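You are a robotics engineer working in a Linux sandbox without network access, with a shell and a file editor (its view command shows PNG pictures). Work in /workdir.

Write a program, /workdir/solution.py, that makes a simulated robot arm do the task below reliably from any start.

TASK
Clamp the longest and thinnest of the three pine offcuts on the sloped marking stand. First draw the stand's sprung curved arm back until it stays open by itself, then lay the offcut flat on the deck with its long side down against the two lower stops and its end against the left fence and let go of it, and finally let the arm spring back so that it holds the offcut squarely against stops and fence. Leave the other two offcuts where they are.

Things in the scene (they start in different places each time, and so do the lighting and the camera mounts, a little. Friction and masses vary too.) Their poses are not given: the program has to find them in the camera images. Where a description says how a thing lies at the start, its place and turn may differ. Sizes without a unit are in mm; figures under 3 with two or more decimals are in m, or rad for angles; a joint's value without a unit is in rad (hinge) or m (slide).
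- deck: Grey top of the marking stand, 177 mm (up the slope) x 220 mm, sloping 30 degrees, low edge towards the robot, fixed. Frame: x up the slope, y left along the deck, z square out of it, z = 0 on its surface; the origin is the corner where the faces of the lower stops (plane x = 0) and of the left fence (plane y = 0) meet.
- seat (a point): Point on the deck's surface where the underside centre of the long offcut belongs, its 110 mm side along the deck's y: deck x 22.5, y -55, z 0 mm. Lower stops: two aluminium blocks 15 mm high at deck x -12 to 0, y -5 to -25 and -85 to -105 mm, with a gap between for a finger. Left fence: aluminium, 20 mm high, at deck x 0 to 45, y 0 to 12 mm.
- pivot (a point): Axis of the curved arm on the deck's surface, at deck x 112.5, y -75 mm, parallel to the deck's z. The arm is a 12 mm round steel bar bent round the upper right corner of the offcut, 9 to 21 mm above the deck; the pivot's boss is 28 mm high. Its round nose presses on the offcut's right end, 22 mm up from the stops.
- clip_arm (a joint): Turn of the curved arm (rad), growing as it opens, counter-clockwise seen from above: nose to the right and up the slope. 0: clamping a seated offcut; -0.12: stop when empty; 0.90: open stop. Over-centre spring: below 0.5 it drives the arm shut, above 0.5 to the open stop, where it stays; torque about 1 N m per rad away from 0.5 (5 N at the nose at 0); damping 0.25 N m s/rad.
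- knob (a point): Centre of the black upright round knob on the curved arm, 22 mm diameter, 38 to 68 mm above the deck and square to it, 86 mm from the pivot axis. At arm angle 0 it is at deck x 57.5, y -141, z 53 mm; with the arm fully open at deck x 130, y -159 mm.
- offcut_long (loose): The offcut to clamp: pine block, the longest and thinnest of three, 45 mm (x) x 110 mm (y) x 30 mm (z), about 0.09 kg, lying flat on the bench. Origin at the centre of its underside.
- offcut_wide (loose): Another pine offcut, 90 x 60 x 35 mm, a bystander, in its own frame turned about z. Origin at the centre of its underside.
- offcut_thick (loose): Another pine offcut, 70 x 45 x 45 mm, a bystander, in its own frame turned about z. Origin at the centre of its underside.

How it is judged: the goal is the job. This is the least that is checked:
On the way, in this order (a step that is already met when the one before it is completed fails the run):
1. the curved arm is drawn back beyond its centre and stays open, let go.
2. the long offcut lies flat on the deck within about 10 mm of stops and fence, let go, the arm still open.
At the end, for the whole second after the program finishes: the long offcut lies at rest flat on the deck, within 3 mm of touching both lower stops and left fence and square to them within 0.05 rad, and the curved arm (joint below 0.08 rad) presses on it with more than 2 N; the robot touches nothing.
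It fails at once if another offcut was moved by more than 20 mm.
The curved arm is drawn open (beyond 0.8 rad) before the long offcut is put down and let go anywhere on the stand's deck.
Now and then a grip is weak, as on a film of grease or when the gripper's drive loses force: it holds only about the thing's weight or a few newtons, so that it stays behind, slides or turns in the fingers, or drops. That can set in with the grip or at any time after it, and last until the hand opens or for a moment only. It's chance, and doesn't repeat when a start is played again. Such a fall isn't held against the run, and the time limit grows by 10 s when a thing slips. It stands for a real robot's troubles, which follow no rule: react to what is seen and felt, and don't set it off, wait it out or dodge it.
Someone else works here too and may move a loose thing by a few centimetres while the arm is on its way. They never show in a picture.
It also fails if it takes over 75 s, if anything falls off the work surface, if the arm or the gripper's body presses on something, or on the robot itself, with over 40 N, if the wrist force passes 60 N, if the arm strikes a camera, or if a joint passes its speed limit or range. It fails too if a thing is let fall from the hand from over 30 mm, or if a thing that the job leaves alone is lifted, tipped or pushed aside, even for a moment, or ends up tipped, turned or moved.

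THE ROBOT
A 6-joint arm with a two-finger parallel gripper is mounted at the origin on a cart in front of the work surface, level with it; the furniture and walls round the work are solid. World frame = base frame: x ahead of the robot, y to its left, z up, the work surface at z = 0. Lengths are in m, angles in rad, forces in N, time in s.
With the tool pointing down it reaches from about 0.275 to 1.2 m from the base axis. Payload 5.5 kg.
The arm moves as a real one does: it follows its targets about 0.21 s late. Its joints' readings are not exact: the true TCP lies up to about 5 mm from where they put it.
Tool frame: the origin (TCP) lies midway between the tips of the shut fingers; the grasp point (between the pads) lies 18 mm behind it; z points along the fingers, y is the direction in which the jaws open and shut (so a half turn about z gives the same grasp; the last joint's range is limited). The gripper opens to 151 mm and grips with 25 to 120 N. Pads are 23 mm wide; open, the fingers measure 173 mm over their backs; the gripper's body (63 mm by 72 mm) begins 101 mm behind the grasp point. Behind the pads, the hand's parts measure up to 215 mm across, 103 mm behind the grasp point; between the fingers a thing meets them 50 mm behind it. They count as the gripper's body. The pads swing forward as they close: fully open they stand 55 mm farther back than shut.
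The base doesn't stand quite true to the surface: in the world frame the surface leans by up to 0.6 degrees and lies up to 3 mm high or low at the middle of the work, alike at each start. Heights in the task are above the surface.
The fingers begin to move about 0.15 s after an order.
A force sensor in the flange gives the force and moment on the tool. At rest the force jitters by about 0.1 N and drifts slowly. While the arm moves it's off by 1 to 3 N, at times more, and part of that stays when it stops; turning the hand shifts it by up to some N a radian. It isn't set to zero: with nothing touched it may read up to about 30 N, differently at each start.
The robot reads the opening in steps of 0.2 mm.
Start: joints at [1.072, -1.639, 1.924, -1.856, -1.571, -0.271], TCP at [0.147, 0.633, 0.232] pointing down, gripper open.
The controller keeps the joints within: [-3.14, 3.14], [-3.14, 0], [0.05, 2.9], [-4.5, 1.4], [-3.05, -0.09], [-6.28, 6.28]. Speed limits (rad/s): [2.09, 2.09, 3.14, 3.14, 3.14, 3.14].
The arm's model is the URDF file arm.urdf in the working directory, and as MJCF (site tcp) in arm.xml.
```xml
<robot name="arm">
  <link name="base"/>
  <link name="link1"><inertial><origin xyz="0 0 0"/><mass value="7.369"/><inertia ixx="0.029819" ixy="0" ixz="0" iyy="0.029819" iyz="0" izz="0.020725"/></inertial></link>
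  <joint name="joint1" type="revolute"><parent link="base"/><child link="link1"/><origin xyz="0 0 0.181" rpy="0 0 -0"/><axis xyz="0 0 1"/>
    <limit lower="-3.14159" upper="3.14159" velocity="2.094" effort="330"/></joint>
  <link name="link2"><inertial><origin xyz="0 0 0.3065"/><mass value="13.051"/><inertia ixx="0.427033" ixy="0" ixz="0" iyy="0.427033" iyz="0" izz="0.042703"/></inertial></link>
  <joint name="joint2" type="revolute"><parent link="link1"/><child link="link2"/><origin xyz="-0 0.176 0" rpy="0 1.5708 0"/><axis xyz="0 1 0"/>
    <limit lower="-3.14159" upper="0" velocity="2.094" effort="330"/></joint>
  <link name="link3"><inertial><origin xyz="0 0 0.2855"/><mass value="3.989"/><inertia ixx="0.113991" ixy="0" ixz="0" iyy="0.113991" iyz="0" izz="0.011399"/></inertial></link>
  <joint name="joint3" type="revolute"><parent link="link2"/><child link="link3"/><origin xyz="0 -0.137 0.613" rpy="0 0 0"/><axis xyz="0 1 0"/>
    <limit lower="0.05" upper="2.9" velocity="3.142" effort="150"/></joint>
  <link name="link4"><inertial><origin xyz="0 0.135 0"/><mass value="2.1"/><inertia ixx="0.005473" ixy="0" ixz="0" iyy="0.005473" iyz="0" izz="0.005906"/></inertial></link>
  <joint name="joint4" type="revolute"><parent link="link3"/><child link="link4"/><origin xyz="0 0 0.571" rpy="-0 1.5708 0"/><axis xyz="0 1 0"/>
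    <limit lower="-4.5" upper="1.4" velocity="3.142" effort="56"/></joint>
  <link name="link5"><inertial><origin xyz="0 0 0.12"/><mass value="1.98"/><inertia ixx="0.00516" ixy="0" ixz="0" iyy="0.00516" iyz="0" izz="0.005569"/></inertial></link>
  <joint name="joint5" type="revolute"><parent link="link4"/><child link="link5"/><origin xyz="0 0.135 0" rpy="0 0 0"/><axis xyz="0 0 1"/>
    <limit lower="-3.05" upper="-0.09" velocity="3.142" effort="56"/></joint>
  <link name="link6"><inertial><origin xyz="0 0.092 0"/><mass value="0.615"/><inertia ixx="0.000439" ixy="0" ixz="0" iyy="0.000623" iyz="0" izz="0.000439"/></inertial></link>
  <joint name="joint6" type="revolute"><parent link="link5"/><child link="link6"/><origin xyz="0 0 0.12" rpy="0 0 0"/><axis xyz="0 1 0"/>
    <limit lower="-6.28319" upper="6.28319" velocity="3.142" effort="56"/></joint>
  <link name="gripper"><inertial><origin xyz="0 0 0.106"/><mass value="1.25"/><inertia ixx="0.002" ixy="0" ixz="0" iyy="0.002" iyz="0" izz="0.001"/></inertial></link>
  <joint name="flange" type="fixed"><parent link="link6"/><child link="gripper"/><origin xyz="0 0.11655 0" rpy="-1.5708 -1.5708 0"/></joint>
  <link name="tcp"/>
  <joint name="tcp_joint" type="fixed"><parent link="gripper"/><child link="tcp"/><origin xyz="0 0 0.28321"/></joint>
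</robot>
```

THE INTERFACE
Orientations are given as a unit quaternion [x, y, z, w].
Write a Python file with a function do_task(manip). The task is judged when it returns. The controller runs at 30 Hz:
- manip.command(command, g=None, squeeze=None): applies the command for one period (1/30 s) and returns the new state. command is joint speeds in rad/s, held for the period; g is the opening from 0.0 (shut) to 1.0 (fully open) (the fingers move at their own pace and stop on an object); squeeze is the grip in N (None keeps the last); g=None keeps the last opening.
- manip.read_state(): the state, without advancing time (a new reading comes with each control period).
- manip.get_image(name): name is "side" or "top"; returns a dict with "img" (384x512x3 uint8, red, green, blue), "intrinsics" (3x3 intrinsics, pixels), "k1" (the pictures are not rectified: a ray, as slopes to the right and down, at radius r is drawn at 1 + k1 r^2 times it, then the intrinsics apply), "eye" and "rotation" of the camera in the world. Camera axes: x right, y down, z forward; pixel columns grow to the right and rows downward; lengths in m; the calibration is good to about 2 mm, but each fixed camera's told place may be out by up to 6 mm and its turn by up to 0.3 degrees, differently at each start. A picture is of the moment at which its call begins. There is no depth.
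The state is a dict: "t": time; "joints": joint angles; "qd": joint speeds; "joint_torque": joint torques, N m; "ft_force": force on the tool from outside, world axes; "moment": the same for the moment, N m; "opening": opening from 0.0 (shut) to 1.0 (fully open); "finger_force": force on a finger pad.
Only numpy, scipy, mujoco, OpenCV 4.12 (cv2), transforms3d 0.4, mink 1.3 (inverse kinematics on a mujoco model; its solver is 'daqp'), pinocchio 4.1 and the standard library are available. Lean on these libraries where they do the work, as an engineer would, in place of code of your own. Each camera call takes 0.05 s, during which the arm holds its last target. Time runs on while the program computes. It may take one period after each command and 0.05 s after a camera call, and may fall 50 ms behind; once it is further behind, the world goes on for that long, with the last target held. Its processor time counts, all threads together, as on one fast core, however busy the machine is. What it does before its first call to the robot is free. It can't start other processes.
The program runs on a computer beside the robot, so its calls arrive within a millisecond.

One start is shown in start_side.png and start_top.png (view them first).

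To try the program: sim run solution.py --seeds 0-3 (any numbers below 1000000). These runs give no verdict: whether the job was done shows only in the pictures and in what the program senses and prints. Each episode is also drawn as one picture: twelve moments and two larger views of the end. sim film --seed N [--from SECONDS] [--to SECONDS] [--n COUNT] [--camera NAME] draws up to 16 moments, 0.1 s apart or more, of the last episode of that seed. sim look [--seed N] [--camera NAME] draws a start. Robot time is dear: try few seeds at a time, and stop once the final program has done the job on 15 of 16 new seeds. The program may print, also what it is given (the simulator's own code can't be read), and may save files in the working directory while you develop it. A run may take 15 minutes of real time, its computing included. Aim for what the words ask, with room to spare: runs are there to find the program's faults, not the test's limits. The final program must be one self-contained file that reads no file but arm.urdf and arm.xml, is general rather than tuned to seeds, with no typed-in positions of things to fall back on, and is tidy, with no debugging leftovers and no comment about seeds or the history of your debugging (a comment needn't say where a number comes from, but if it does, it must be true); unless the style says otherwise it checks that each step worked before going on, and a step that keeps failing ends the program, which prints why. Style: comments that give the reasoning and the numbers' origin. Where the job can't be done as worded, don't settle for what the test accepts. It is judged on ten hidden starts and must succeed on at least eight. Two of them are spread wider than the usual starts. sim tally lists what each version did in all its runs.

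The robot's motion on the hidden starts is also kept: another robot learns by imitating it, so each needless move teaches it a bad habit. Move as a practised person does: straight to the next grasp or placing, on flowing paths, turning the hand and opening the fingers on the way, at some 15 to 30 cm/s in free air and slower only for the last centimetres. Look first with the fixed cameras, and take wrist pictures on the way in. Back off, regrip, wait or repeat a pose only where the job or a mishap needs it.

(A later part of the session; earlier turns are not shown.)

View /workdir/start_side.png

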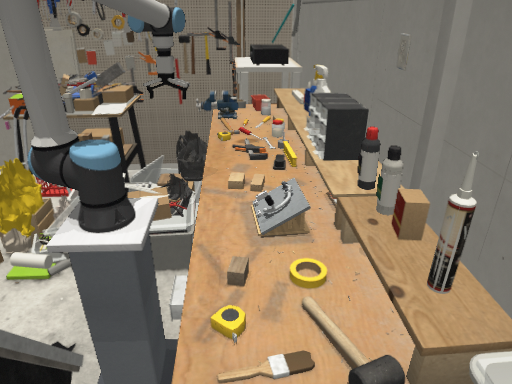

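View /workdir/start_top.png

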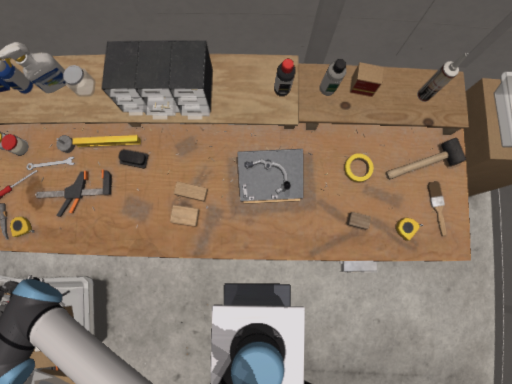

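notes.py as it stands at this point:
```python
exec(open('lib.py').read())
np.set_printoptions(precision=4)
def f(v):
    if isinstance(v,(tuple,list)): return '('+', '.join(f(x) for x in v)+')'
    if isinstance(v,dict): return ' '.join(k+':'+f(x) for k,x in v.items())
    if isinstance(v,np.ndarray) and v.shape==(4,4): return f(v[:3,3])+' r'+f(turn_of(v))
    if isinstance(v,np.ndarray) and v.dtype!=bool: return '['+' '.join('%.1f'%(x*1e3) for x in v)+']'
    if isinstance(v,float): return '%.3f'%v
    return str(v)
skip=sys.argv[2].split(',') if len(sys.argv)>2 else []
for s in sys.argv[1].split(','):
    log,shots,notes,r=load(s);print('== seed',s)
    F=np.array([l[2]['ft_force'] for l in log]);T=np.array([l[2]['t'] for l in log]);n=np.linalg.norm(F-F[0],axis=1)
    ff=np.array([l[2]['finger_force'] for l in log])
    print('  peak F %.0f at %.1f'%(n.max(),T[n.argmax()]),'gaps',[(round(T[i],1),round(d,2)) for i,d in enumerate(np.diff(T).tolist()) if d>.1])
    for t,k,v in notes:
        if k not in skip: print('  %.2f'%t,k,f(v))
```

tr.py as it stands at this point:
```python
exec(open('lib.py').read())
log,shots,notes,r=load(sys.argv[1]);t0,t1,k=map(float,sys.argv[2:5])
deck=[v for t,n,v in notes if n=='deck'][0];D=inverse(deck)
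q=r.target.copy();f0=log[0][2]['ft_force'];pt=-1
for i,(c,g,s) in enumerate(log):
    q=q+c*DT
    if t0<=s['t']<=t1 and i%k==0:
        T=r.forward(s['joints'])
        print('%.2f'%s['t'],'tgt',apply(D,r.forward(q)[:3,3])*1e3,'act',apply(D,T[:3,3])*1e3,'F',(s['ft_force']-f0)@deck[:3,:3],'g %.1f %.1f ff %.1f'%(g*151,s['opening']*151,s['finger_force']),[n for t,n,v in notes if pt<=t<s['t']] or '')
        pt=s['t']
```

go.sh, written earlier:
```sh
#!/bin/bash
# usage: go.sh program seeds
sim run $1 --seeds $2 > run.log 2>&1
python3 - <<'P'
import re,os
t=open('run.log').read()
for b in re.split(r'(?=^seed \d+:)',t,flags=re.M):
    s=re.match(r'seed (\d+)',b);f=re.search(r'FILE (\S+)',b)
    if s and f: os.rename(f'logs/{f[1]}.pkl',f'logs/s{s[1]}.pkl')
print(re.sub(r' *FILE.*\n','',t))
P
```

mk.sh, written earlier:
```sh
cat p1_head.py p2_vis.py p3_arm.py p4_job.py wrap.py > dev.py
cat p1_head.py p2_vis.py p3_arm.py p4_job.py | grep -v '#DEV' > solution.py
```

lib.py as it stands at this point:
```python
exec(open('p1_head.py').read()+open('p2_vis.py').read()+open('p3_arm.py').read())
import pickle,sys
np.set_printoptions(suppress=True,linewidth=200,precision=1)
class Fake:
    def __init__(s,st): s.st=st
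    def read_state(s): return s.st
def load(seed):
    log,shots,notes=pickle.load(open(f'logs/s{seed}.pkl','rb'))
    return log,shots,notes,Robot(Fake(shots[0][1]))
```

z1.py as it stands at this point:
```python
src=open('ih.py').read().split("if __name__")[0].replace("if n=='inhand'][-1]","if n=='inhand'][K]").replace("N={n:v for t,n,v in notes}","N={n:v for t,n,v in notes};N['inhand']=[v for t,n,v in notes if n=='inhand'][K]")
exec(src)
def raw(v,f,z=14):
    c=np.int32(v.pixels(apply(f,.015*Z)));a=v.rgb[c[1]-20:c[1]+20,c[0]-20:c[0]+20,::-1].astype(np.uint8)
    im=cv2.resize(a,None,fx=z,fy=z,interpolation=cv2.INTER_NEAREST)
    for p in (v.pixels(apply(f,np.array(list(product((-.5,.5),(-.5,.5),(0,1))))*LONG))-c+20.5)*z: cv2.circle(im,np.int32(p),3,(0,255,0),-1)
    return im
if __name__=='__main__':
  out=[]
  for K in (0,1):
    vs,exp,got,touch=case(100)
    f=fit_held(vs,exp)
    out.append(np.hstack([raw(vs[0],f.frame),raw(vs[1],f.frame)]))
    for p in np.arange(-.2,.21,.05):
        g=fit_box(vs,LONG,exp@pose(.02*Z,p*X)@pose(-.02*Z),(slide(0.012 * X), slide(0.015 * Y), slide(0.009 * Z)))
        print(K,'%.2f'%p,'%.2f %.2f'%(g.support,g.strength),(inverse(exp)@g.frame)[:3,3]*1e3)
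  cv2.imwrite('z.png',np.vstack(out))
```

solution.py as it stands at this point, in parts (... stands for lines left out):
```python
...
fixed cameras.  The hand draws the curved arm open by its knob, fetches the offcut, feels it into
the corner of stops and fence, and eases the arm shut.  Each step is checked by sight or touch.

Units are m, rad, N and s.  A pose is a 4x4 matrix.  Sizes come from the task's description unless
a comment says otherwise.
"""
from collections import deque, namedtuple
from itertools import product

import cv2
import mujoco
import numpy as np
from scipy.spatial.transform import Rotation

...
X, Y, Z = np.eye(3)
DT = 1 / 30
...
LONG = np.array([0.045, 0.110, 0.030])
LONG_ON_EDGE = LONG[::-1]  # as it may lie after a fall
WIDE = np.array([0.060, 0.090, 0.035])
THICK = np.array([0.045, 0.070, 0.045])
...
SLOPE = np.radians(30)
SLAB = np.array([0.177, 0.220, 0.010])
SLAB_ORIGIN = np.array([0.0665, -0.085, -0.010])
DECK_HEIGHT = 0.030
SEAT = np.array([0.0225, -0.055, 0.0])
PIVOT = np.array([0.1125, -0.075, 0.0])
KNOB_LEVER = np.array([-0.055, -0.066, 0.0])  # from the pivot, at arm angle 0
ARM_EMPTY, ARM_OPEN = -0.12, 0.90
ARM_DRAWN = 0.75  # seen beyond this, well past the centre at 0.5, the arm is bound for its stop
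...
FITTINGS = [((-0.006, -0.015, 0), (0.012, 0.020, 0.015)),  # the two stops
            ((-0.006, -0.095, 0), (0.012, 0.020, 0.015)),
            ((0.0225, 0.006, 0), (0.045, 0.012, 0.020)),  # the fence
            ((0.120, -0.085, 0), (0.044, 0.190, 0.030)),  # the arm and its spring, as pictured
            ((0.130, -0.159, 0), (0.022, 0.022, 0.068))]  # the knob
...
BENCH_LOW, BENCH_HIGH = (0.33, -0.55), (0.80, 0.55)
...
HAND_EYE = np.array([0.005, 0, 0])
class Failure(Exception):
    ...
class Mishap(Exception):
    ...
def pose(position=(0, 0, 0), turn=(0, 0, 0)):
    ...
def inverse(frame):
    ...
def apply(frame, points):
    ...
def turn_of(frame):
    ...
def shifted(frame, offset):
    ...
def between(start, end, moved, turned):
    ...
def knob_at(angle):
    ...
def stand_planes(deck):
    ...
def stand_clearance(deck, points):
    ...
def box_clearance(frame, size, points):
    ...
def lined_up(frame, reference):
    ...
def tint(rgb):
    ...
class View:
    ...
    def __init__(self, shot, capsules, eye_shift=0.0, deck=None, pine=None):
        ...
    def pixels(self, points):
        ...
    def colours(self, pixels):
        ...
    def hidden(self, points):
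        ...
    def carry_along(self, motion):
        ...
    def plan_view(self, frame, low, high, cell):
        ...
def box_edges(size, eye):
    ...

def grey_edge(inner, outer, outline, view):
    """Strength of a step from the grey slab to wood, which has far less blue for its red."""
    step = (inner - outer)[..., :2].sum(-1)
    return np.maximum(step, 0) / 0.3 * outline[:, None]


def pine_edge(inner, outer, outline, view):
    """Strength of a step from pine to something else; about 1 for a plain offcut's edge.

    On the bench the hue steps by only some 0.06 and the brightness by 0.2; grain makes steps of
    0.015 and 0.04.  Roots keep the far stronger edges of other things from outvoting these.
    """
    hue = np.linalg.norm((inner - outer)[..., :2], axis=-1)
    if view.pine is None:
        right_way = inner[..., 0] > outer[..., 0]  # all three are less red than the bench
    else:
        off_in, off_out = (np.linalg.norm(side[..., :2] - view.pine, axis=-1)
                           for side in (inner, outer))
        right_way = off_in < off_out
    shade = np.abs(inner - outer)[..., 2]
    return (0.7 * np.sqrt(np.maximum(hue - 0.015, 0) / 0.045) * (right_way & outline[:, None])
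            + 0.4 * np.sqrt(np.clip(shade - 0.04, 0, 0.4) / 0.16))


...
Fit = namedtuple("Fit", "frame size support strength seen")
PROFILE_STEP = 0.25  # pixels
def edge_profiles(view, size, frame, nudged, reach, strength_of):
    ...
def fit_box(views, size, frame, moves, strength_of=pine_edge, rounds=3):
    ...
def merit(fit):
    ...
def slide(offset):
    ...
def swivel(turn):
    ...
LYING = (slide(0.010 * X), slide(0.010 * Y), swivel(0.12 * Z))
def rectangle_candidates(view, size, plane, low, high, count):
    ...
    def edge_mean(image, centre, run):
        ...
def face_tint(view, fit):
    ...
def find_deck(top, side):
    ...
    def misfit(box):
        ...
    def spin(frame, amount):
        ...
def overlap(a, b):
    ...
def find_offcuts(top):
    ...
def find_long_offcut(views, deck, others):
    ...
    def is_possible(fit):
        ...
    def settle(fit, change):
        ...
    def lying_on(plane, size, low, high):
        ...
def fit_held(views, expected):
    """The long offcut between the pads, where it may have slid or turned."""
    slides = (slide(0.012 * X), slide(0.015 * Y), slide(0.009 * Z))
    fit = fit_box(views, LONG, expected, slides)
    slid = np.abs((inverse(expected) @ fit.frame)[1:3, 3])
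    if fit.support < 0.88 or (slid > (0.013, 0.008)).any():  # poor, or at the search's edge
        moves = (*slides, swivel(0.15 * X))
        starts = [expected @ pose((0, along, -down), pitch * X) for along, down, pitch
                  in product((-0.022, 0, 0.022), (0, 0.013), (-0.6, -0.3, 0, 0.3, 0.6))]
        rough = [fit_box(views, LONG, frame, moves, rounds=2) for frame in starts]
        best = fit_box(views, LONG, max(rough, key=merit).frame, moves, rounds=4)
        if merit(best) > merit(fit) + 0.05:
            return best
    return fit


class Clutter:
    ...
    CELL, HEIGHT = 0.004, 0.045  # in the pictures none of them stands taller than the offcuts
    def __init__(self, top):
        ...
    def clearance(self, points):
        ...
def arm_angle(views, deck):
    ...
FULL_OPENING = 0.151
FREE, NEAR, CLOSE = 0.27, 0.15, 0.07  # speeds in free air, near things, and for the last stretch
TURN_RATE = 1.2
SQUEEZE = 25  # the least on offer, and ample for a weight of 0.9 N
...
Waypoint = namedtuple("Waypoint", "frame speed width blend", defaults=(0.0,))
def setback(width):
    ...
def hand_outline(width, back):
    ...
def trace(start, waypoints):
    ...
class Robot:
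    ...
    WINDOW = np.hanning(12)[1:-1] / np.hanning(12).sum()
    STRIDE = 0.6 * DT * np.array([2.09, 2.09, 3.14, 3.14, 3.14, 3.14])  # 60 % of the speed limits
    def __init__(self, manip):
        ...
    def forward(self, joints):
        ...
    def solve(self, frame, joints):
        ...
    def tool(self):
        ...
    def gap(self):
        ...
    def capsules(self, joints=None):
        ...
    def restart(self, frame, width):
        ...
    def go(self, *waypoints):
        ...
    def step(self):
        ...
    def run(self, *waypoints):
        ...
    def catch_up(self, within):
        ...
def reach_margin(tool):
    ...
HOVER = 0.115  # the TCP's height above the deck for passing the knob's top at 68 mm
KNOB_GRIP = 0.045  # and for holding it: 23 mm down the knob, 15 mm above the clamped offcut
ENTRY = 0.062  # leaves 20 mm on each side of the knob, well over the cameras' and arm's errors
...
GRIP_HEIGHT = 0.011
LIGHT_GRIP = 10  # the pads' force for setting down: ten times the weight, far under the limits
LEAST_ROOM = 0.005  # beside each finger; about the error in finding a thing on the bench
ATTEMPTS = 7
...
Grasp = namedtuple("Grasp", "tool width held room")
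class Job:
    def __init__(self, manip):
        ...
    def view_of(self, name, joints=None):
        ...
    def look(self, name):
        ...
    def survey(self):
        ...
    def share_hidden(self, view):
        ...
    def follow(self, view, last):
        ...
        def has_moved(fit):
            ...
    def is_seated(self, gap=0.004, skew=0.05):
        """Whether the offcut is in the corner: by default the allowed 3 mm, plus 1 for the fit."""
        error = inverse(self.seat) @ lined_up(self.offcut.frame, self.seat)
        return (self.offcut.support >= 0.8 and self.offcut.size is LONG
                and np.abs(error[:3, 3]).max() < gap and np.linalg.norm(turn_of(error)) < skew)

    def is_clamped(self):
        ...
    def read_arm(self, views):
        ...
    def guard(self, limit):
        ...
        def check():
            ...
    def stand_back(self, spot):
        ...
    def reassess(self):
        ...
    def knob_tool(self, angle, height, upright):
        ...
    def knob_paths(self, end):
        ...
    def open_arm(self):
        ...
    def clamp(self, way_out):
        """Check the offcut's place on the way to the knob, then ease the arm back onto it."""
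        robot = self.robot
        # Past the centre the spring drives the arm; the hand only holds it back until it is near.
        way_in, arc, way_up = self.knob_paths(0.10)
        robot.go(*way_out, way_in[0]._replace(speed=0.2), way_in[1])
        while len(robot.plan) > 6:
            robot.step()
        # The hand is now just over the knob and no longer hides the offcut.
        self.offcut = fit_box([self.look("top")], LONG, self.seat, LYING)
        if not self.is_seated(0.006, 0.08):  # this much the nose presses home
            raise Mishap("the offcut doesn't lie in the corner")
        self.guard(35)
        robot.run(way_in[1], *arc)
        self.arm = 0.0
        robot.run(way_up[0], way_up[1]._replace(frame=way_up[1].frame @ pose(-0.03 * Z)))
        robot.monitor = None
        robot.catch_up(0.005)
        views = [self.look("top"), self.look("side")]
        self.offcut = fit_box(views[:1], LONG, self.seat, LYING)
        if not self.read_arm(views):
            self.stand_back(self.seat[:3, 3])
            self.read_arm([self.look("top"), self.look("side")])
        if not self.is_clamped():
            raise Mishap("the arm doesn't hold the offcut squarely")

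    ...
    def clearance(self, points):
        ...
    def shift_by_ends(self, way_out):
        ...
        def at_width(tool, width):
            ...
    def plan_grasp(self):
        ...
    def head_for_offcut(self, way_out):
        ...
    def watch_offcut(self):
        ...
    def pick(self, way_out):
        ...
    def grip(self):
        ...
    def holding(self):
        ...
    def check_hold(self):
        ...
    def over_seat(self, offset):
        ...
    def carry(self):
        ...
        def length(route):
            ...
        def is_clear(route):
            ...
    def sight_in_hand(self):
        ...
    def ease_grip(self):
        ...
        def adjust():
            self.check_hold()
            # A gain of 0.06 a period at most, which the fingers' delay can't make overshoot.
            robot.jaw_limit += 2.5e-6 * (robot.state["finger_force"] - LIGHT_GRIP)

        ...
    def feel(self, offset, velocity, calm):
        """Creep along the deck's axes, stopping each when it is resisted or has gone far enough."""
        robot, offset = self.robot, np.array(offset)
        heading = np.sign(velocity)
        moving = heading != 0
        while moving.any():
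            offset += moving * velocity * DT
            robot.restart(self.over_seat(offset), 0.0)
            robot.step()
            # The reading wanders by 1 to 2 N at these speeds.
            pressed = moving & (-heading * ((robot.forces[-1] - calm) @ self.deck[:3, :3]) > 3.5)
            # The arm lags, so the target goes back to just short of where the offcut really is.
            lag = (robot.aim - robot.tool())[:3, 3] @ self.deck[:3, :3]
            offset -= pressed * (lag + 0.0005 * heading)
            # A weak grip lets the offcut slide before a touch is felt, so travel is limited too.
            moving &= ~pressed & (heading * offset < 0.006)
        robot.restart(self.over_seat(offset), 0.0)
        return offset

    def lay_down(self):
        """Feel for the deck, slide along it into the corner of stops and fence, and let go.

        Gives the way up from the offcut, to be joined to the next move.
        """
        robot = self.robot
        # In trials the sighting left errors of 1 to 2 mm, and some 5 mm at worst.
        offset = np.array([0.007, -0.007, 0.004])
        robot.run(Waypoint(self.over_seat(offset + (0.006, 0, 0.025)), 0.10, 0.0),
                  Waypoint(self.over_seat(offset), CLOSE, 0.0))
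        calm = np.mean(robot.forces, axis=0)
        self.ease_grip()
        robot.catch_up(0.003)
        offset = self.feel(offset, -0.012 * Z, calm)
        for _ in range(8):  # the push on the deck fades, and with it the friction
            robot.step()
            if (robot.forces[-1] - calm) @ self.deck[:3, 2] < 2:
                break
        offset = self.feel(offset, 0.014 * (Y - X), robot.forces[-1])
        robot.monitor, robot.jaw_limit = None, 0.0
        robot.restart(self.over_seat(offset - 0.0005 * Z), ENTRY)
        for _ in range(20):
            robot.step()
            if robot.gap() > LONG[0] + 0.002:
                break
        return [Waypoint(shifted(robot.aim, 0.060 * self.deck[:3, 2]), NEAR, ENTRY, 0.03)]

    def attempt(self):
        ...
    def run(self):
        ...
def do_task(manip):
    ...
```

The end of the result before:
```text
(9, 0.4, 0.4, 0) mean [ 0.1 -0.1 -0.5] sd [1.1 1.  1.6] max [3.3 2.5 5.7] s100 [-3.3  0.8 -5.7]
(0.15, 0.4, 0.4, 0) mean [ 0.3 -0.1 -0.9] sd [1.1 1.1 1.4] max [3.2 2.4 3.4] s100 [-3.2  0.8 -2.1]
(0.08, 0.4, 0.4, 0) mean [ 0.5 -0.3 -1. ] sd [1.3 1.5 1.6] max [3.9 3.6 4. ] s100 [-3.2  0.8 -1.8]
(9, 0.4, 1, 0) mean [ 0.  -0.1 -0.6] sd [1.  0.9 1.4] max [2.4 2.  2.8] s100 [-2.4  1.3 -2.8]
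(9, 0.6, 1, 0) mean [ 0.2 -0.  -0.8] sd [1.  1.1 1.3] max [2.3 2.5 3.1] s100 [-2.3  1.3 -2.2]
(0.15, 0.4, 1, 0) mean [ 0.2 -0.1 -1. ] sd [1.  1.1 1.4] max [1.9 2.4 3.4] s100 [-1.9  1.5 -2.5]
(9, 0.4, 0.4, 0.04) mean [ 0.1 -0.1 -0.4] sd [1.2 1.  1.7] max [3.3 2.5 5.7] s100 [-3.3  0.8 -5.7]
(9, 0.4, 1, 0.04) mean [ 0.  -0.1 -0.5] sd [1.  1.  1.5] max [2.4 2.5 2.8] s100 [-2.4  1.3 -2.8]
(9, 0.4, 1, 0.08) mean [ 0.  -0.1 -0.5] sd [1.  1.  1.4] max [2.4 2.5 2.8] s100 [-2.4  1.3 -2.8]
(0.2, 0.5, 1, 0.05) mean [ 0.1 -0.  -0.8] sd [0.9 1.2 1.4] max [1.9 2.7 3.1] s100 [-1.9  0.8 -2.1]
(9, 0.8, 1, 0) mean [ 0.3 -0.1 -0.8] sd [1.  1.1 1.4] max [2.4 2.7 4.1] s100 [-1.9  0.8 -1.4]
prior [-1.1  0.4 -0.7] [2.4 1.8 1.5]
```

```bash
cd /workdir && python3 - <<'P'
def sub(f, pairs):
    t=open(f).read()
    for a,b in pairs:
        assert t.count(a)==1,(f,a,t.count(a))
        t=t.replace(a,b)
    open(f,'w').write(t)
sub('p2_vis.py',[
("def pine_edge(inner, outer, outline, view):","def pine_edge(inner, outer, outline, view, deepest=0.4):"),
("""far stronger edges of other things from outvoting these.
""","""far stronger edges of other things from outvoting these,
    and a step in brightness counts no more than the deepest, or shadows would pass for edges.
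"""),
("np.clip(shade - 0.04, 0, 0.4)","np.clip(shade - 0.04, 0, deepest)"),
("""    fit = fit_box(views, LONG, expected, slides)
""","""    # In the air no shadow lies beside it, and its dark end is what the side camera sees best.
    edge = partial(pine_edge, deepest=1.0)
    fit = fit_box(views, LONG, expected, slides, edge)
"""),
("frame, moves, rounds=2) for frame in starts]","frame, moves, edge, rounds=2) for frame in starts]"),
(".frame, moves, rounds=4)",".frame, moves, edge, rounds=4)"),
])
sub('p1_head.py',[("from itertools","from functools import partial\nfrom itertools")])
t=open('p4_job.py').read()
a=t.index("            # The arm lags, so the target goes back");b=t.index("        robot.restart(self.over_seat(offset), 0.0)\n        return offset")
t=t[:a]+'''            lag = (robot.aim - robot.tool())[:3, 3] @ self.deck[:3, :3]
            # A weak grip lets the offcut slide before a touch is felt, so travel is limited too.
            stops = pressed | moving & (heading * (offset - lag) > 0.006)
            if stops.any(): NOTE('touch', (stops, offset - lag, pressed))  #DEV
            # The arm lags, so the target goes back to just short of where the offcut really is.
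            offset -= stops * (lag + 0.0005 * heading)
            moving &= ~stops
'''+t[b:]
open('p4_job.py','w').write(t)
sub('p4_job.py',[
("self.is_seated(0.006, 0.08):  # this much the nose presses home","self.is_seated((0.006, 0.008, 0.006), 0.08):  # this much the nose presses home"),
("np.abs(error[:3, 3]).max() < gap and np","(np.abs(error[:3, 3]) < gap).all() and np"),
("A gain of 0.06 a period at most, which the fingers' delay can't make overshoot.","Corrects some 5 % of the error each period: gentle, as the fingers answer late."),
("            robot.jaw_limit += 2.5e-6","            robot.jaw_limit += 2.2e-6"),
])
P
sh mk.sh; awk 'length>100{print FILENAME": "FNR": "$0}' solution.py; python3 -m pyflakes solution.py; ./go.sh dev.py 100,108-111; python3 notes.py 100,108,109,110,111 pine,sh,others,long,follow,angle,hidden,route,deck,search,grasp
```

```text
seed 100: ran (22.11 s, 0.11 s of it while the program computed)
  peaks (forces smoothed over 0.04 s; joint_speed as a share of its limit): {'wrist_N': 13.83, 'joint_speed': 0.4}
  printed:
    At 9.7 s the offcut slipped in the fingers.
    The long offcut is clamped.
seed 108: ran (17.92 s, 0.16 s of it while the program computed)
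  peaks (forces smoothed over 0.04 s; joint_speed as a share of its limit): {'wrist_N': 22.01, 'joint_speed': 0.52}; upsets: ['offcut_long was moved 27 mm at 2.3 s']
  printed:
    The long offcut is clamped.
seed 109: ran (19.26 s, 0.16 s of it while the program computed)
  peaks (forces smoothed over 0.04 s; joint_speed as a share of its limit): {'wrist_N': 20.78, 'joint_speed': 0.55}
  printed:
    The long offcut is clamped.
seed 110: ran (20.05 s, 0.18 s of it while the program computed)
  peaks (forces smoothed over 0.04 s; joint_speed as a share of its limit): {'wrist_N': 15.53, 'joint_speed': 0.53}
  printed:
    The long offcut is clamped.
seed 111: ran (18.22 s, 0.16 s of it while the program computed)
  peaks (forces smoothed over 0.04 s; joint_speed as a share of its limit): {'wrist_N': 20.54, 'joint_speed': 0.34}
  printed:
    The long offcut is clamped.
seed 100 drawn, picture: /workdir/pics/film_101_100.png
seed 108 drawn, picture: /workdir/pics/film_101_108.png
seed 109 drawn, picture: /workdir/pics/film_101_109.png
seed 110 drawn, picture: /workdir/pics/film_101_110.png
seed 111 drawn, picture: /workdir/pics/film_101_111.png
5 run

== seed 100
  peak F 17 at 4.6 gaps [(np.float64(10.4), 0.13)]
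  5.17 seated ((1.000, 0.975, 1.000), [-85.4 324.4 1.7], [174.9 503.8 652.9])
  10.39 stayed ((1.000, 1.193, 1.000), [-8.0 -2.8])
  10.39 seated ((1.000, 1.193, 1.000), [-89.4 317.2 4.0], [157.4 507.6 587.3])
  14.38 inhand ((0.941, 1.191, 0.562), [-1.6 4.8 -0.7], [0.0 0.0 0.0], [602.0 -56.7 88.7] r[-60.3 -446.2 -183.9])
  15.66 touch ([False False  True], [7.0 -7.0 3.1], [False False  True])
  16.69 touch ([ True False False], [-0.9 0.9 3.6], [ True False False])
  16.76 touch ([False  True False], [-0.9 1.6 3.9], [False  True False])
  18.39 seated ((1.000, 1.754, 1.000), [-0.0 -0.0 0.0], [-0.0 -0.0 -0.0])
  20.71 seated ((1.000, 1.754, 1.000), [-0.0 -0.0 0.0], [-0.0 -0.0 -0.0])
== seed 108
  peak F 24 at 11.7 gaps []
  5.26 seated ((1.000, 1.036, 1.000), [-41.8 216.2 -23.5], [182.4 502.0 680.9])
  6.74 moved (True, False, False)
  10.26 inhand ((1.000, 1.536, 0.625), [4.8 4.2 -1.4], [0.0 0.0 -0.0], [483.0 -17.7 86.6] r[-14.1 -401.8 76.4])
  11.74 touch ([False False  True], [7.1 -7.1 1.3], [False False  True])
  12.51 touch ([False  True False], [0.9 -1.1 1.8], [False  True False])
  12.57 touch ([ True False False], [0.6 -1.0 2.1], [ True False False])
  14.21 seated ((1.000, 1.828, 1.000), [0.0 -0.8 0.0], [-0.0 -0.0 -0.0])
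  16.52 seated ((1.000, 1.824, 1.000), [0.8 -0.8 0.0], [-0.0 -0.0 -0.0])
== seed 109
  peak F 22 at 13.0 gaps []
  4.96 seated ((1.000, 1.354, 1.000), [-164.5 328.7 47.3], [109.6 515.9 408.9])
  11.36 inhand ((1.000, 1.336, 0.688), [1.0 2.5 0.0], [0.0 -0.0 0.0], [489.8 -12.3 89.0] r[-19.6 -455.4 -42.0])
  12.97 touch ([False False  True], [7.0 -7.0 -0.4], [False False  True])
  13.74 touch ([ True False False], [1.0 -0.9 0.1], [ True False False])
  13.91 touch ([False  True False], [1.0 0.8 0.4], [False  True False])
  15.54 seated ((1.000, 1.777, 1.000), [-0.8 0.0 -0.0], [-0.0 0.0 0.0])
  17.86 seated ((1.000, 1.801, 1.000), [-0.8 -0.8 -0.0], [-0.0 0.0 0.0])
== seed 110
  peak F 22 at 13.8 gaps []
  5.15 seated ((1.000, 1.266, 1.000), [36.8 386.3 -68.9], [99.4 517.2 371.0])
  11.75 inhand ((1.000, 1.273, 0.688), [-4.8 1.2 -4.7], [-0.0 0.0 -0.0], [519.2 -36.5 94.7] r[2.7 -518.7 10.3])
  13.77 touch ([False False  True], [6.9 -7.0 -6.0], [False False False])
  14.70 touch ([ True  True False], [-1.2 1.3 -5.5], [ True  True False])
  16.33 seated ((1.000, 1.771, 1.000), [0.0 0.8 0.0], [0.0 0.0 -0.0])
  18.65 seated ((1.000, 1.770, 1.000), [0.0 0.8 0.0], [0.0 0.0 -0.0])
== seed 111
  peak F 26 at 12.0 gaps []
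  4.89 seated ((1.000, 1.125, 1.000), [-189.9 -283.3 62.0], [178.5 503.0 666.2])
  10.49 inhand ((1.000, 1.881, 0.625), [2.4 1.2 -0.7], [0.0 0.0 0.0], [601.5 2.8 88.4] r[15.9 -450.6 184.3])
  11.97 touch ([False False  True], [6.9 -7.0 1.2], [False False  True])
  12.81 touch ([False  True False], [-0.1 -0.0 1.6], [False  True False])
  12.84 touch ([ True False False], [-0.2 0.1 1.7], [ True False False])
  14.51 seated ((1.000, 1.845, 0.938), [0.0 -0.8 -0.0], [-0.0 -0.0 -0.0])
  16.82 seated ((1.000, 1.801, 1.000), [0.0 0.0 -0.0], [-0.0 -0.0 -0.0])
```

```bash
cd /workdir && python3 notes.py 110 pine,others,follow,angle,hidden,search,seated,touch; python3 tr.py 110 12.6 15.0 2 | cut -c1-110; python3 - <<'P'
exec(open('z1.py').read().split("if __name__")[0].replace("exec(src)","exec(src,globals())"))
K=0
vs,exp,got,touch=case(110);f=fit_held(vs,exp)
cv2.imwrite('z.png',np.hstack([raw(vs[0],f.frame),raw(vs[1],f.frame)]))
P
```

View /workdir/z.png

```text
== seed 110
  peak F 22 at 13.8 gaps []
  0.00 deck [504.5 -24.3 30.0] r[2.1 -523.6 8.0]
  0.00 sh top:[10.8 -0.8 0.0] side:[-0.8 3.0 0.0]
  0.00 long [587.7 307.7 0.0] r[0.0 0.0 387.9]
  5.15 grasp (0.100, [0.0 0.0 0.0], 0.028, 0.038, [0.0 0.0 -0.0])
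  5.15 grasp (0.100, [0.0 0.0 0.0], 0.028, 0.038, [0.0 0.0 -0.0])
  9.37 route (3, 0.080)
  11.75 inhand ((1.000, 1.273, 0.688), [-4.8 1.2 -4.7], [-0.0 0.0 -0.0], [519.2 -36.5 94.7] r[2.7 -518.7 10.3])
12.63 tgt [ 34.3 -63.2  19.7] act [ 35.5 -63.1  24.8] F [1.5 0.8 0.9] g 44.5 44.1 ff 27.1 ['deck', 'sh', 'pine
12.70 tgt [ 34.3 -63.2  19.7] act [ 34.9 -63.1  22.7] F [1.  1.2 0.6] g 44.6 44.1 ff 27.1 
12.77 tgt [ 34.3 -63.2  19.3] act [ 34.5 -63.1  21.4] F [0.9 1.1 0.2] g 44.6 44.3 ff 20.9 
12.83 tgt [ 34.3 -63.2  18.5] act [ 34.4 -63.1  20.5] F [0.9 0.5 0.7] g 44.7 44.7 ff 12.2 
12.90 tgt [ 34.3 -63.2  17.7] act [ 34.3 -63.1  19.8] F [0.8 1.1 1.6] g 44.7 44.7 ff 10.4 
12.97 tgt [ 34.3 -63.2  16.9] act [ 34.3 -63.1  19.1] F [1.1 0.7 1. ] g 44.7 44.7 ff 9.4 
13.03 tgt [ 34.3 -63.2  16.1] act [ 34.2 -63.1  18.4] F [0.6 0.6 1.4] g 44.7 44.7 ff 9.1 
13.10 tgt [ 34.3 -63.2  15.3] act [ 34.2 -63.1  17.6] F [1.3 1.  1.2] g 44.7 44.7 ff 9.1 
13.17 tgt [ 34.3 -63.2  14.5] act [ 34.2 -63.1  16.8] F [1.  0.9 1.7] g 44.7 44.7 ff 9.1 
13.23 tgt [ 34.3 -63.2  13.7] act [ 34.2 -63.1  16.1] F [0.9 1.2 1.6] g 44.7 44.7 ff 9.1 
13.30 tgt [ 34.3 -63.2  12.9] act [ 34.2 -63.2  15.3] F [0.6 0.5 1.3] g 44.7 44.7 ff 9.1 
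13.37 tgt [ 34.3 -63.2  12.1] act [ 34.2 -63.2  14.5] F [0.3 0.7 1.4] g 44.7 44.7 ff 9.1 
13.43 tgt [ 34.3 -63.2  11.3] act [ 34.2 -63.1  13.7] F [1.2 0.7 1.5] g 44.7 44.7 ff 9.1 
13.50 tgt [ 34.3 -63.2  10.5] act [ 34.2 -63.1  12.9] F [0.8 0.6 1.8] g 44.7 44.7 ff 9.1 
13.57 tgt [ 34.3 -63.2   9.7] act [ 34.2 -63.1  12.1] F [1.4 1.3 1. ] g 44.7 44.7 ff 9.1 
13.63 tgt [ 34.3 -63.2   8.9] act [ 34.2 -63.1  11.3] F [1.  0.8 1.2] g 44.6 44.7 ff 9.1 
13.70 tgt [ 34.3 -63.2   8.1] act [ 34.2 -63.1  10.5] F [0.6 0.4 1.5] g 44.6 44.7 ff 9.1 
13.77 tgt [ 34.3 -63.2   7.3] act [ 34.2 -63.2   9.7] F [0.5 0.7 1.3] g 44.6 44.7 ff 9.1 
13.83 tgt [ 34.3 -63.2  10.2] act [ 34.3 -63.2   9. ] F [-2.6  5.2 21.1] g 44.6 44.7 ff 11.3 ['touch']
13.90 tgt [ 34.3 -63.2  10.2] act [ 34.5 -63.3   9.2] F [0.5 0.8 1.1] g 44.6 44.7 ff 9.2 
13.97 tgt [ 33.4 -62.3  10.2] act [ 34.2 -63.2   9.4] F [0.5 1.1 1. ] g 44.6 44.7 ff 9.1 
14.03 tgt [ 32.4 -61.3  10.2] act [ 34.  -63.    9.7] F [0.9 0.6 0.6] g 44.6 44.7 ff 9.1 
14.10 tgt [ 31.5 -60.4  10.2] act [ 33.6 -62.5   9.9] F [0.9 0.7 1.1] g 44.6 44.7 ff 9.1 
14.17 tgt [ 30.6 -59.5  10.2] act [ 32.9 -61.9  10. ] F [0.4 0.9 1. ] g 44.6 44.7 ff 9.1 
14.23 tgt [ 29.6 -58.5  10.2] act [ 32.2 -61.1  10. ] F [1.1 1.2 0.3] g 44.6 44.7 ff 9.1 
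14.30 tgt [ 28.7 -57.6  10.2] act [ 31.3 -60.2  10.1] F [0.9 0.5 0.7] g 44.6 44.7 ff 9.1 
14.37 tgt [ 27.8 -56.7  10.2] act [ 30.4 -59.4  10.1] F [1.  0.7 1.6] g 44.6 44.7 ff 9.1 
14.43 tgt [ 26.8 -55.7  10.2] act [ 29.5 -58.5  10.1] F [0.3 0.8 1.5] g 44.6 44.7 ff 9.1 
14.50 tgt [ 25.9 -54.8  10.2] act [ 28.6 -57.6  10.1] F [0.9 0.3 1.7] g 44.6 44.7 ff 9.1 
14.57 tgt [ 25.  -53.9  10.2] act [ 27.7 -56.6  10.1] F [1.1 0.6 1.2] g 44.6 44.7 ff 9.1 
14.63 tgt [ 24.  -52.9  10.2] act [ 26.8 -55.7  10.1] F [1.3 1.  1.1] g 44.6 44.7 ff 9.1 
14.70 tgt [ 23.1 -52.   10.2] act [ 26.1 -54.9  10.2] F [ 4.5 -2.8  1. ] g 44.6 44.7 ff 9.3 
14.77 tgt [ 26.6 -55.4   9.7] act [ 25.9 -54.7  10.5] F [ 5.6 -5.7  1. ] g 62.0 44.7 ff 9.8 ['touch']
14.83 tgt [ 26.6 -55.4   9.7] act [ 26.  -54.8  10.4] F [ 3.5 -2.7  1.2] g 62.0 44.7 ff 9.6 
14.90 tgt [ 26.6 -55.4   9.7] act [ 25.9 -54.8  10. ] F [1.  1.4 2.5] g 62.0 51.0 ff 0.0 
14.97 tgt [ 26.6 -55.4  10.1] act [ 26.  -54.9   9.8] F [1.3 1.7 2.6] g 62.0 61.2 ff 0.0 
Traceback (most recent call last):
  File "<stdin>", line 1, in <module>
  File "<string>", line 1
    src=open('ih.py').read().split("
                                   ^
SyntaxError: unterminated string literal (detected at line 1)
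```

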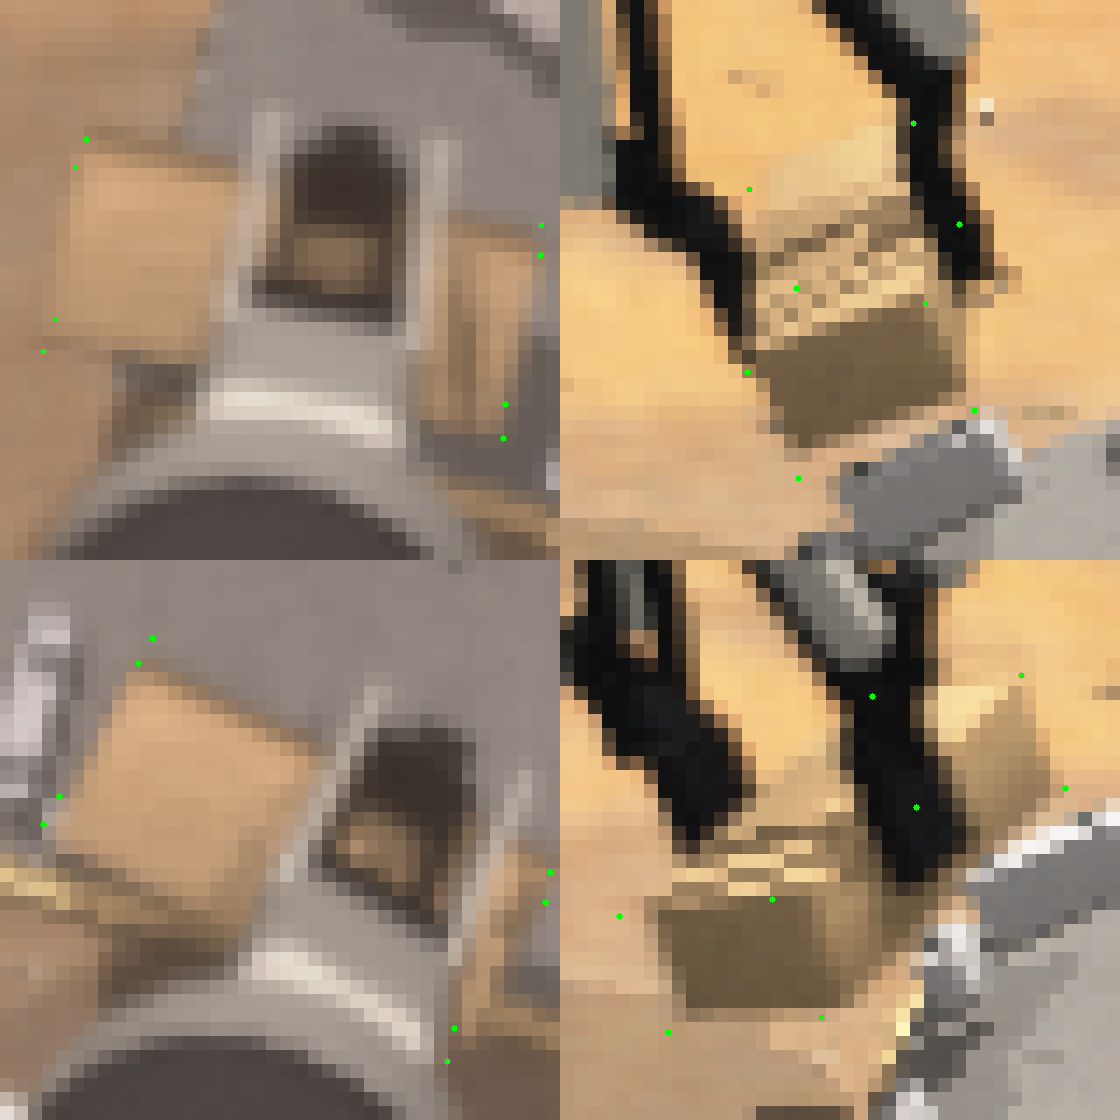

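```bash
cd /workdir && sed -i 's/(heading \* (offset - lag) > 0.006)/(heading * (offset - lag) > 0.007)/; s/errors of 1 to 2 mm, and some 5 mm at worst\./errors of 1 to 2 mm; at worst 6 mm, with the offcut high./' p4_job.py && sh mk.sh && awk 'length>100{print FILENAME": "FNR": "$0}' solution.py; sed -n '/def ease_grip/,/def attempt/p' solution.py; sim run solution.py --seeds 200-207
```

```text
    def ease_grip(self):
        """From now on, hold the offcut lightly.

        The arm is so stiff that a firmly held offcut meets the deck with some 200 N/mm (measured).
        Held lightly, it swivels flat and slides in the pads instead.  No less than 25 N can be
        ordered, but the pads' force falls by 16 to 24 N for each mm of opening (measured).
        """
        robot = self.robot

        def adjust():
            self.check_hold()
            # Corrects some 5 % of the error each period: gentle, as the fingers answer late.
            robot.jaw_limit += 2.2e-6 * (robot.state["finger_force"] - LIGHT_GRIP)

        robot.jaw_limit = robot.gap() + (robot.state["finger_force"] - SQUEEZE) / 24e3
        robot.monitor = adjust

    def feel(self, offset, velocity, calm):
        """Creep along the deck's axes, stopping each when it is resisted or has gone far enough."""
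        robot, offset = self.robot, np.array(offset)
        heading = np.sign(velocity)
        moving = heading != 0
        while moving.any():
            offset += moving * velocity * DT
            robot.restart(self.over_seat(offset), 0.0)
            robot.step()
            # The reading wanders by 1 to 2 N at these speeds.
            pressed = moving & (-heading * ((robot.forces[-1] - calm) @ self.deck[:3, :3]) > 3.5)
            lag = (robot.aim - robot.tool())[:3, 3] @ self.deck[:3, :3]
            # A weak grip lets the offcut slide before a touch is felt, so travel is limited too.
            stops = pressed | moving & (heading * (offset - lag) > 0.007)
            # The arm lags, so the target goes back to just short of where the offcut really is.
            offset -= stops * (lag + 0.0005 * heading)
            moving &= ~stops
        robot.restart(self.over_seat(offset), 0.0)
        return offset

    def lay_down(self):
        """Feel for the deck, slide along it into the corner of stops and fence, and let go.

        Gives the way up from the offcut, to be joined to the next move.
        """
        robot = self.robot
        # In trials the sighting left errors of 1 to 2 mm; at worst 6 mm, with the offcut high.
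        offset = np.array([0.007, -0.007, 0.004])
        robot.run(Waypoint(self.over_seat(offset + (0.006, 0, 0.025)), 0.10, 0.0),
                  Waypoint(self.over_seat(offset), CLOSE, 0.0))
        calm = np.mean(robot.forces, axis=0)
        self.ease_grip()
        robot.catch_up(0.003)
        offset = self.feel(offset, -0.012 * Z, calm)
        for _ in range(8):  # the push on the deck fades, and with it the friction
            robot.step()
            if (robot.forces[-1] - calm) @ self.deck[:3, 2] < 2:
                break
        offset = self.feel(offset, 0.014 * (Y - X), robot.forces[-1])
        robot.monitor, robot.jaw_limit = None, 0.0
        robot.restart(self.over_seat(offset - 0.0005 * Z), ENTRY)
        for _ in range(20):
            robot.step()
            if robot.gap() > LONG[0] + 0.002:
                break
        return [Waypoint(shifted(robot.aim, 0.060 * self.deck[:3, 2]), NEAR, ENTRY, 0.03)]

    def attempt(self):
seed 200: ran (19.44 s, 0.14 s of it while the program computed)
  peaks (forces smoothed over 0.04 s; joint_speed as a share of its limit): {'wrist_N': 20.45, 'joint_speed': 0.41}
  printed:
    The long offcut is clamped.
seed 201: ran (20.22 s, 0.16 s of it while the program computed)
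  peaks (forces smoothed over 0.04 s; joint_speed as a share of its limit): {'wrist_N': 20.15, 'joint_speed': 0.43}
  printed:
    The long offcut is clamped.
seed 202: ran (19.27 s, 0.14 s of it while the program computed)
  peaks (forces smoothed over 0.04 s; joint_speed as a share of its limit): {'wrist_N': 22.01, 'joint_speed': 0.47}
  printed:
    The long offcut is clamped.
seed 203: ran (17.32 s, 0.15 s of it while the program computed)
  peaks (forces smoothed over 0.04 s; joint_speed as a share of its limit): {'wrist_N': 21.99, 'joint_speed': 0.51}; upsets: ['offcut_long was moved 23 mm at 6.1 s']
  printed:
    The long offcut is clamped.
seed 204: ran (17.53 s, 0.13 s of it while the program computed)
  peaks (forces smoothed over 0.04 s; joint_speed as a share of its limit): {'wrist_N': 22.54, 'joint_speed': 0.37}
  printed:
    The long offcut is clamped.
seed 205: ran (18.19 s, 0.16 s of it while the program computed)
  peaks (forces smoothed over 0.04 s; joint_speed as a share of its limit): {'wrist_N': 23.29, 'joint_speed': 0.4}; upsets: ['offcut_long was moved 21 mm at 2.1 s']
  printed:
    The long offcut is clamped.
seed 206: ran (17.66 s, 0.19 s of it while the program computed)
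  peaks (forces smoothed over 0.04 s; joint_speed as a share of its limit): {'wrist_N': 18.75, 'joint_speed': 0.4}; upsets: ['offcut_long was moved 22 mm at 6.3 s']
  printed:
    The long offcut is clamped.
seed 207: ran (18.62 s, 0.12 s of it while the program computed)
  peaks (forces smoothed over 0.04 s; joint_speed as a share of its limit): {'wrist_N': 20.46, 'joint_speed': 0.48}; upsets: ['offcut_long was moved 16 mm at 1.5 s']
  printed:
    The long offcut is clamped.
seed 200 drawn, picture: /workdir/pics/film_109_200.png
seed 201 drawn, picture: /workdir/pics/film_109_201.png
seed 202 drawn, picture: /workdir/pics/film_109_202.png
seed 203 drawn, picture: /workdir/pics/film_109_203.png
seed 204 drawn, picture: /workdir/pics/film_109_204.png
seed 205 drawn, picture: /workdir/pics/film_109_205.png
seed 206 drawn, picture: /workdir/pics/film_109_206.png
seed 207 drawn, picture: /workdir/pics/film_109_207.png
8 run
```

```bash
cd /workdir && sim run solution.py --seeds 208-215; python3 - <<'P'
import cv2,glob,numpy as np
t=[]
for s in range(200,216):
    im=cv2.imread(sorted(glob.glob(f'pics/film_*_{s}.png'))[-1])[675:,:600]
    c=cv2.resize(im[125:300,170:450],None,fx=1.5,fy=1.5,interpolation=cv2.INTER_CUBIC)
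    cv2.putText(c,str(s),(4,18),0,.6,(0,255,255),2);t.append(c)
cv2.imwrite('z.png',np.vstack([np.hstack(t[i:i+4]) for i in range(0,16,4)]))
P
```

View /workdir/z.png

```text
seed 208: ran (17.46 s, 0.16 s of it while the program computed)
  peaks (forces smoothed over 0.04 s; joint_speed as a share of its limit): {'wrist_N': 20.62, 'joint_speed': 0.5}
  printed:
    The long offcut is clamped.
seed 209: ran (17.33 s, 0.13 s of it while the program computed)
  peaks (forces smoothed over 0.04 s; joint_speed as a share of its limit): {'wrist_N': 20.13, 'joint_speed': 0.31}
  printed:
    The long offcut is clamped.
seed 210: ran (17.42 s, 0.16 s of it while the program computed)
  peaks (forces smoothed over 0.04 s; joint_speed as a share of its limit): {'wrist_N': 20.72, 'joint_speed': 0.54}; upsets: ['offcut_long was moved 23 mm at 3.6 s']
  printed:
    The long offcut is clamped.
seed 211: ran (20.32 s, 0.18 s of it while the program computed)
  peaks (forces smoothed over 0.04 s; joint_speed as a share of its limit): {'wrist_N': 24.37, 'joint_speed': 0.49}; upsets: ['offcut_long was moved 22 mm at 7.6 s']
  printed:
    The long offcut is clamped.
seed 212: ran (20.73 s, 0.17 s of it while the program computed)
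  peaks (forces smoothed over 0.04 s; joint_speed as a share of its limit): {'wrist_N': 18.63, 'joint_speed': 0.49}
  printed:
    The long offcut is clamped.
seed 213: ran (18.72 s, 0.16 s of it while the program computed)
  peaks (forces smoothed over 0.04 s; joint_speed as a share of its limit): {'wrist_N': 22.44, 'joint_speed': 0.42}
  printed:
    The long offcut is clamped.
seed 214: ran (20.17 s, 0.11 s of it while the program computed)
  peaks (forces smoothed over 0.04 s; joint_speed as a share of its limit): {'wrist_N': 21.38, 'joint_speed': 0.46}; upsets: ['offcut_long was moved 24 mm at 7.5 s']
  printed:
    The long offcut is clamped.
seed 215: ran (17.77 s, 0.17 s of it while the program computed)
  peaks (forces smoothed over 0.04 s; joint_speed as a share of its limit): {'wrist_N': 21.23, 'joint_speed': 0.53}; upsets: ['offcut_long was moved 25 mm at 3.8 s']
  printed:
    The long offcut is clamped.
seed 208 drawn, picture: /workdir/pics/film_117_208.png
seed 209 drawn, picture: /workdir/pics/film_117_209.png
seed 210 drawn, picture: /workdir/pics/film_117_210.png
seed 211 drawn, picture: /workdir/pics/film_117_211.png
seed 212 drawn, picture: /workdir/pics/film_117_212.png
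seed 213 drawn, picture: /workdir/pics/film_117_213.png
seed 214 drawn, picture: /workdir/pics/film_117_214.png
seed 215 drawn, picture: /workdir/pics/film_117_215.png
8 run
```

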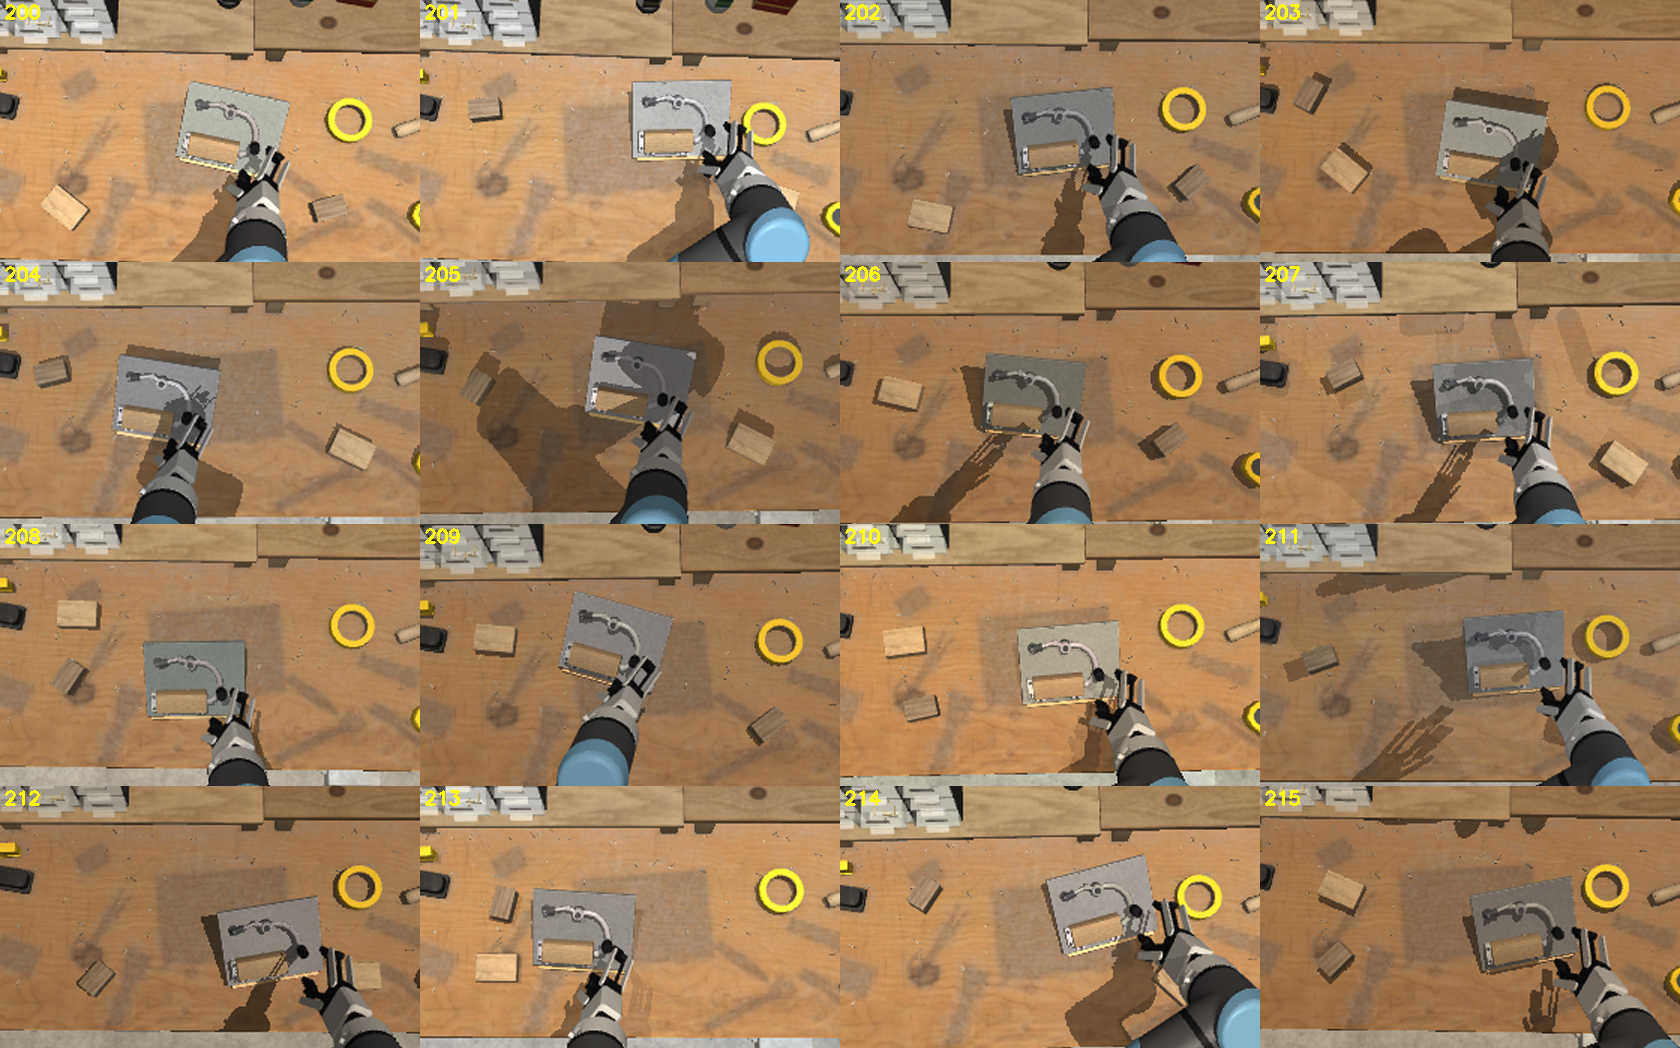

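```bash
cd /workdir && sim tally | tail -8; grep -nE "NOTE|#DEV|seed|DIP|open\(" solution.py; python3 -m pyflakes solution.py; grep -n "^import\|^from" solution.py
```

```text
version 15, devd.py: 1 runs, on seeds 30; peak wrist force 15 N, highest fall 14 mm, largest shift of a thing to be left alone 0 mm
version 16, devd.py: 6 runs, on seeds 30,37-41; peak wrist force 15 N, highest fall 24 mm, largest shift of a thing to be left alone 0 mm
version 17, solution.py: 8 runs, on seeds 100-107; peak wrist force 60 N, highest fall 2 mm, largest shift of a thing to be left alone 0 mm
version 18, dev.py: 3 runs, on seeds 100,102,104; peak wrist force 22 N, highest fall 1 mm, largest shift of a thing to be left alone 0 mm
version 19, devd.py: 2 runs, on seeds 100,104; peak wrist force 16 N, highest fall 1 mm, largest shift of a thing to be left alone 0 mm
version 20, dev.py: 2 runs, on seeds 100,104; peak wrist force 22 N, highest fall 0 mm, largest shift of a thing to be left alone 0 mm
version 21, dev.py: 5 runs, on seeds 100,108-111; peak wrist force 22 N, highest fall 1 mm, largest shift of a thing to be left alone 0 mm
version 22, solution.py as it stands: 16 runs, on seeds 200-215; peak wrist force 24 N, highest fall 0 mm, largest shift of a thing to be left alone 0 mm
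10:from collections import deque, namedtuple
11:from functools import partial
12:from itertools import product
14:import cv2
15:import mujoco
16:import numpy as np
17:from scipy.spatial.transform import Rotation
```

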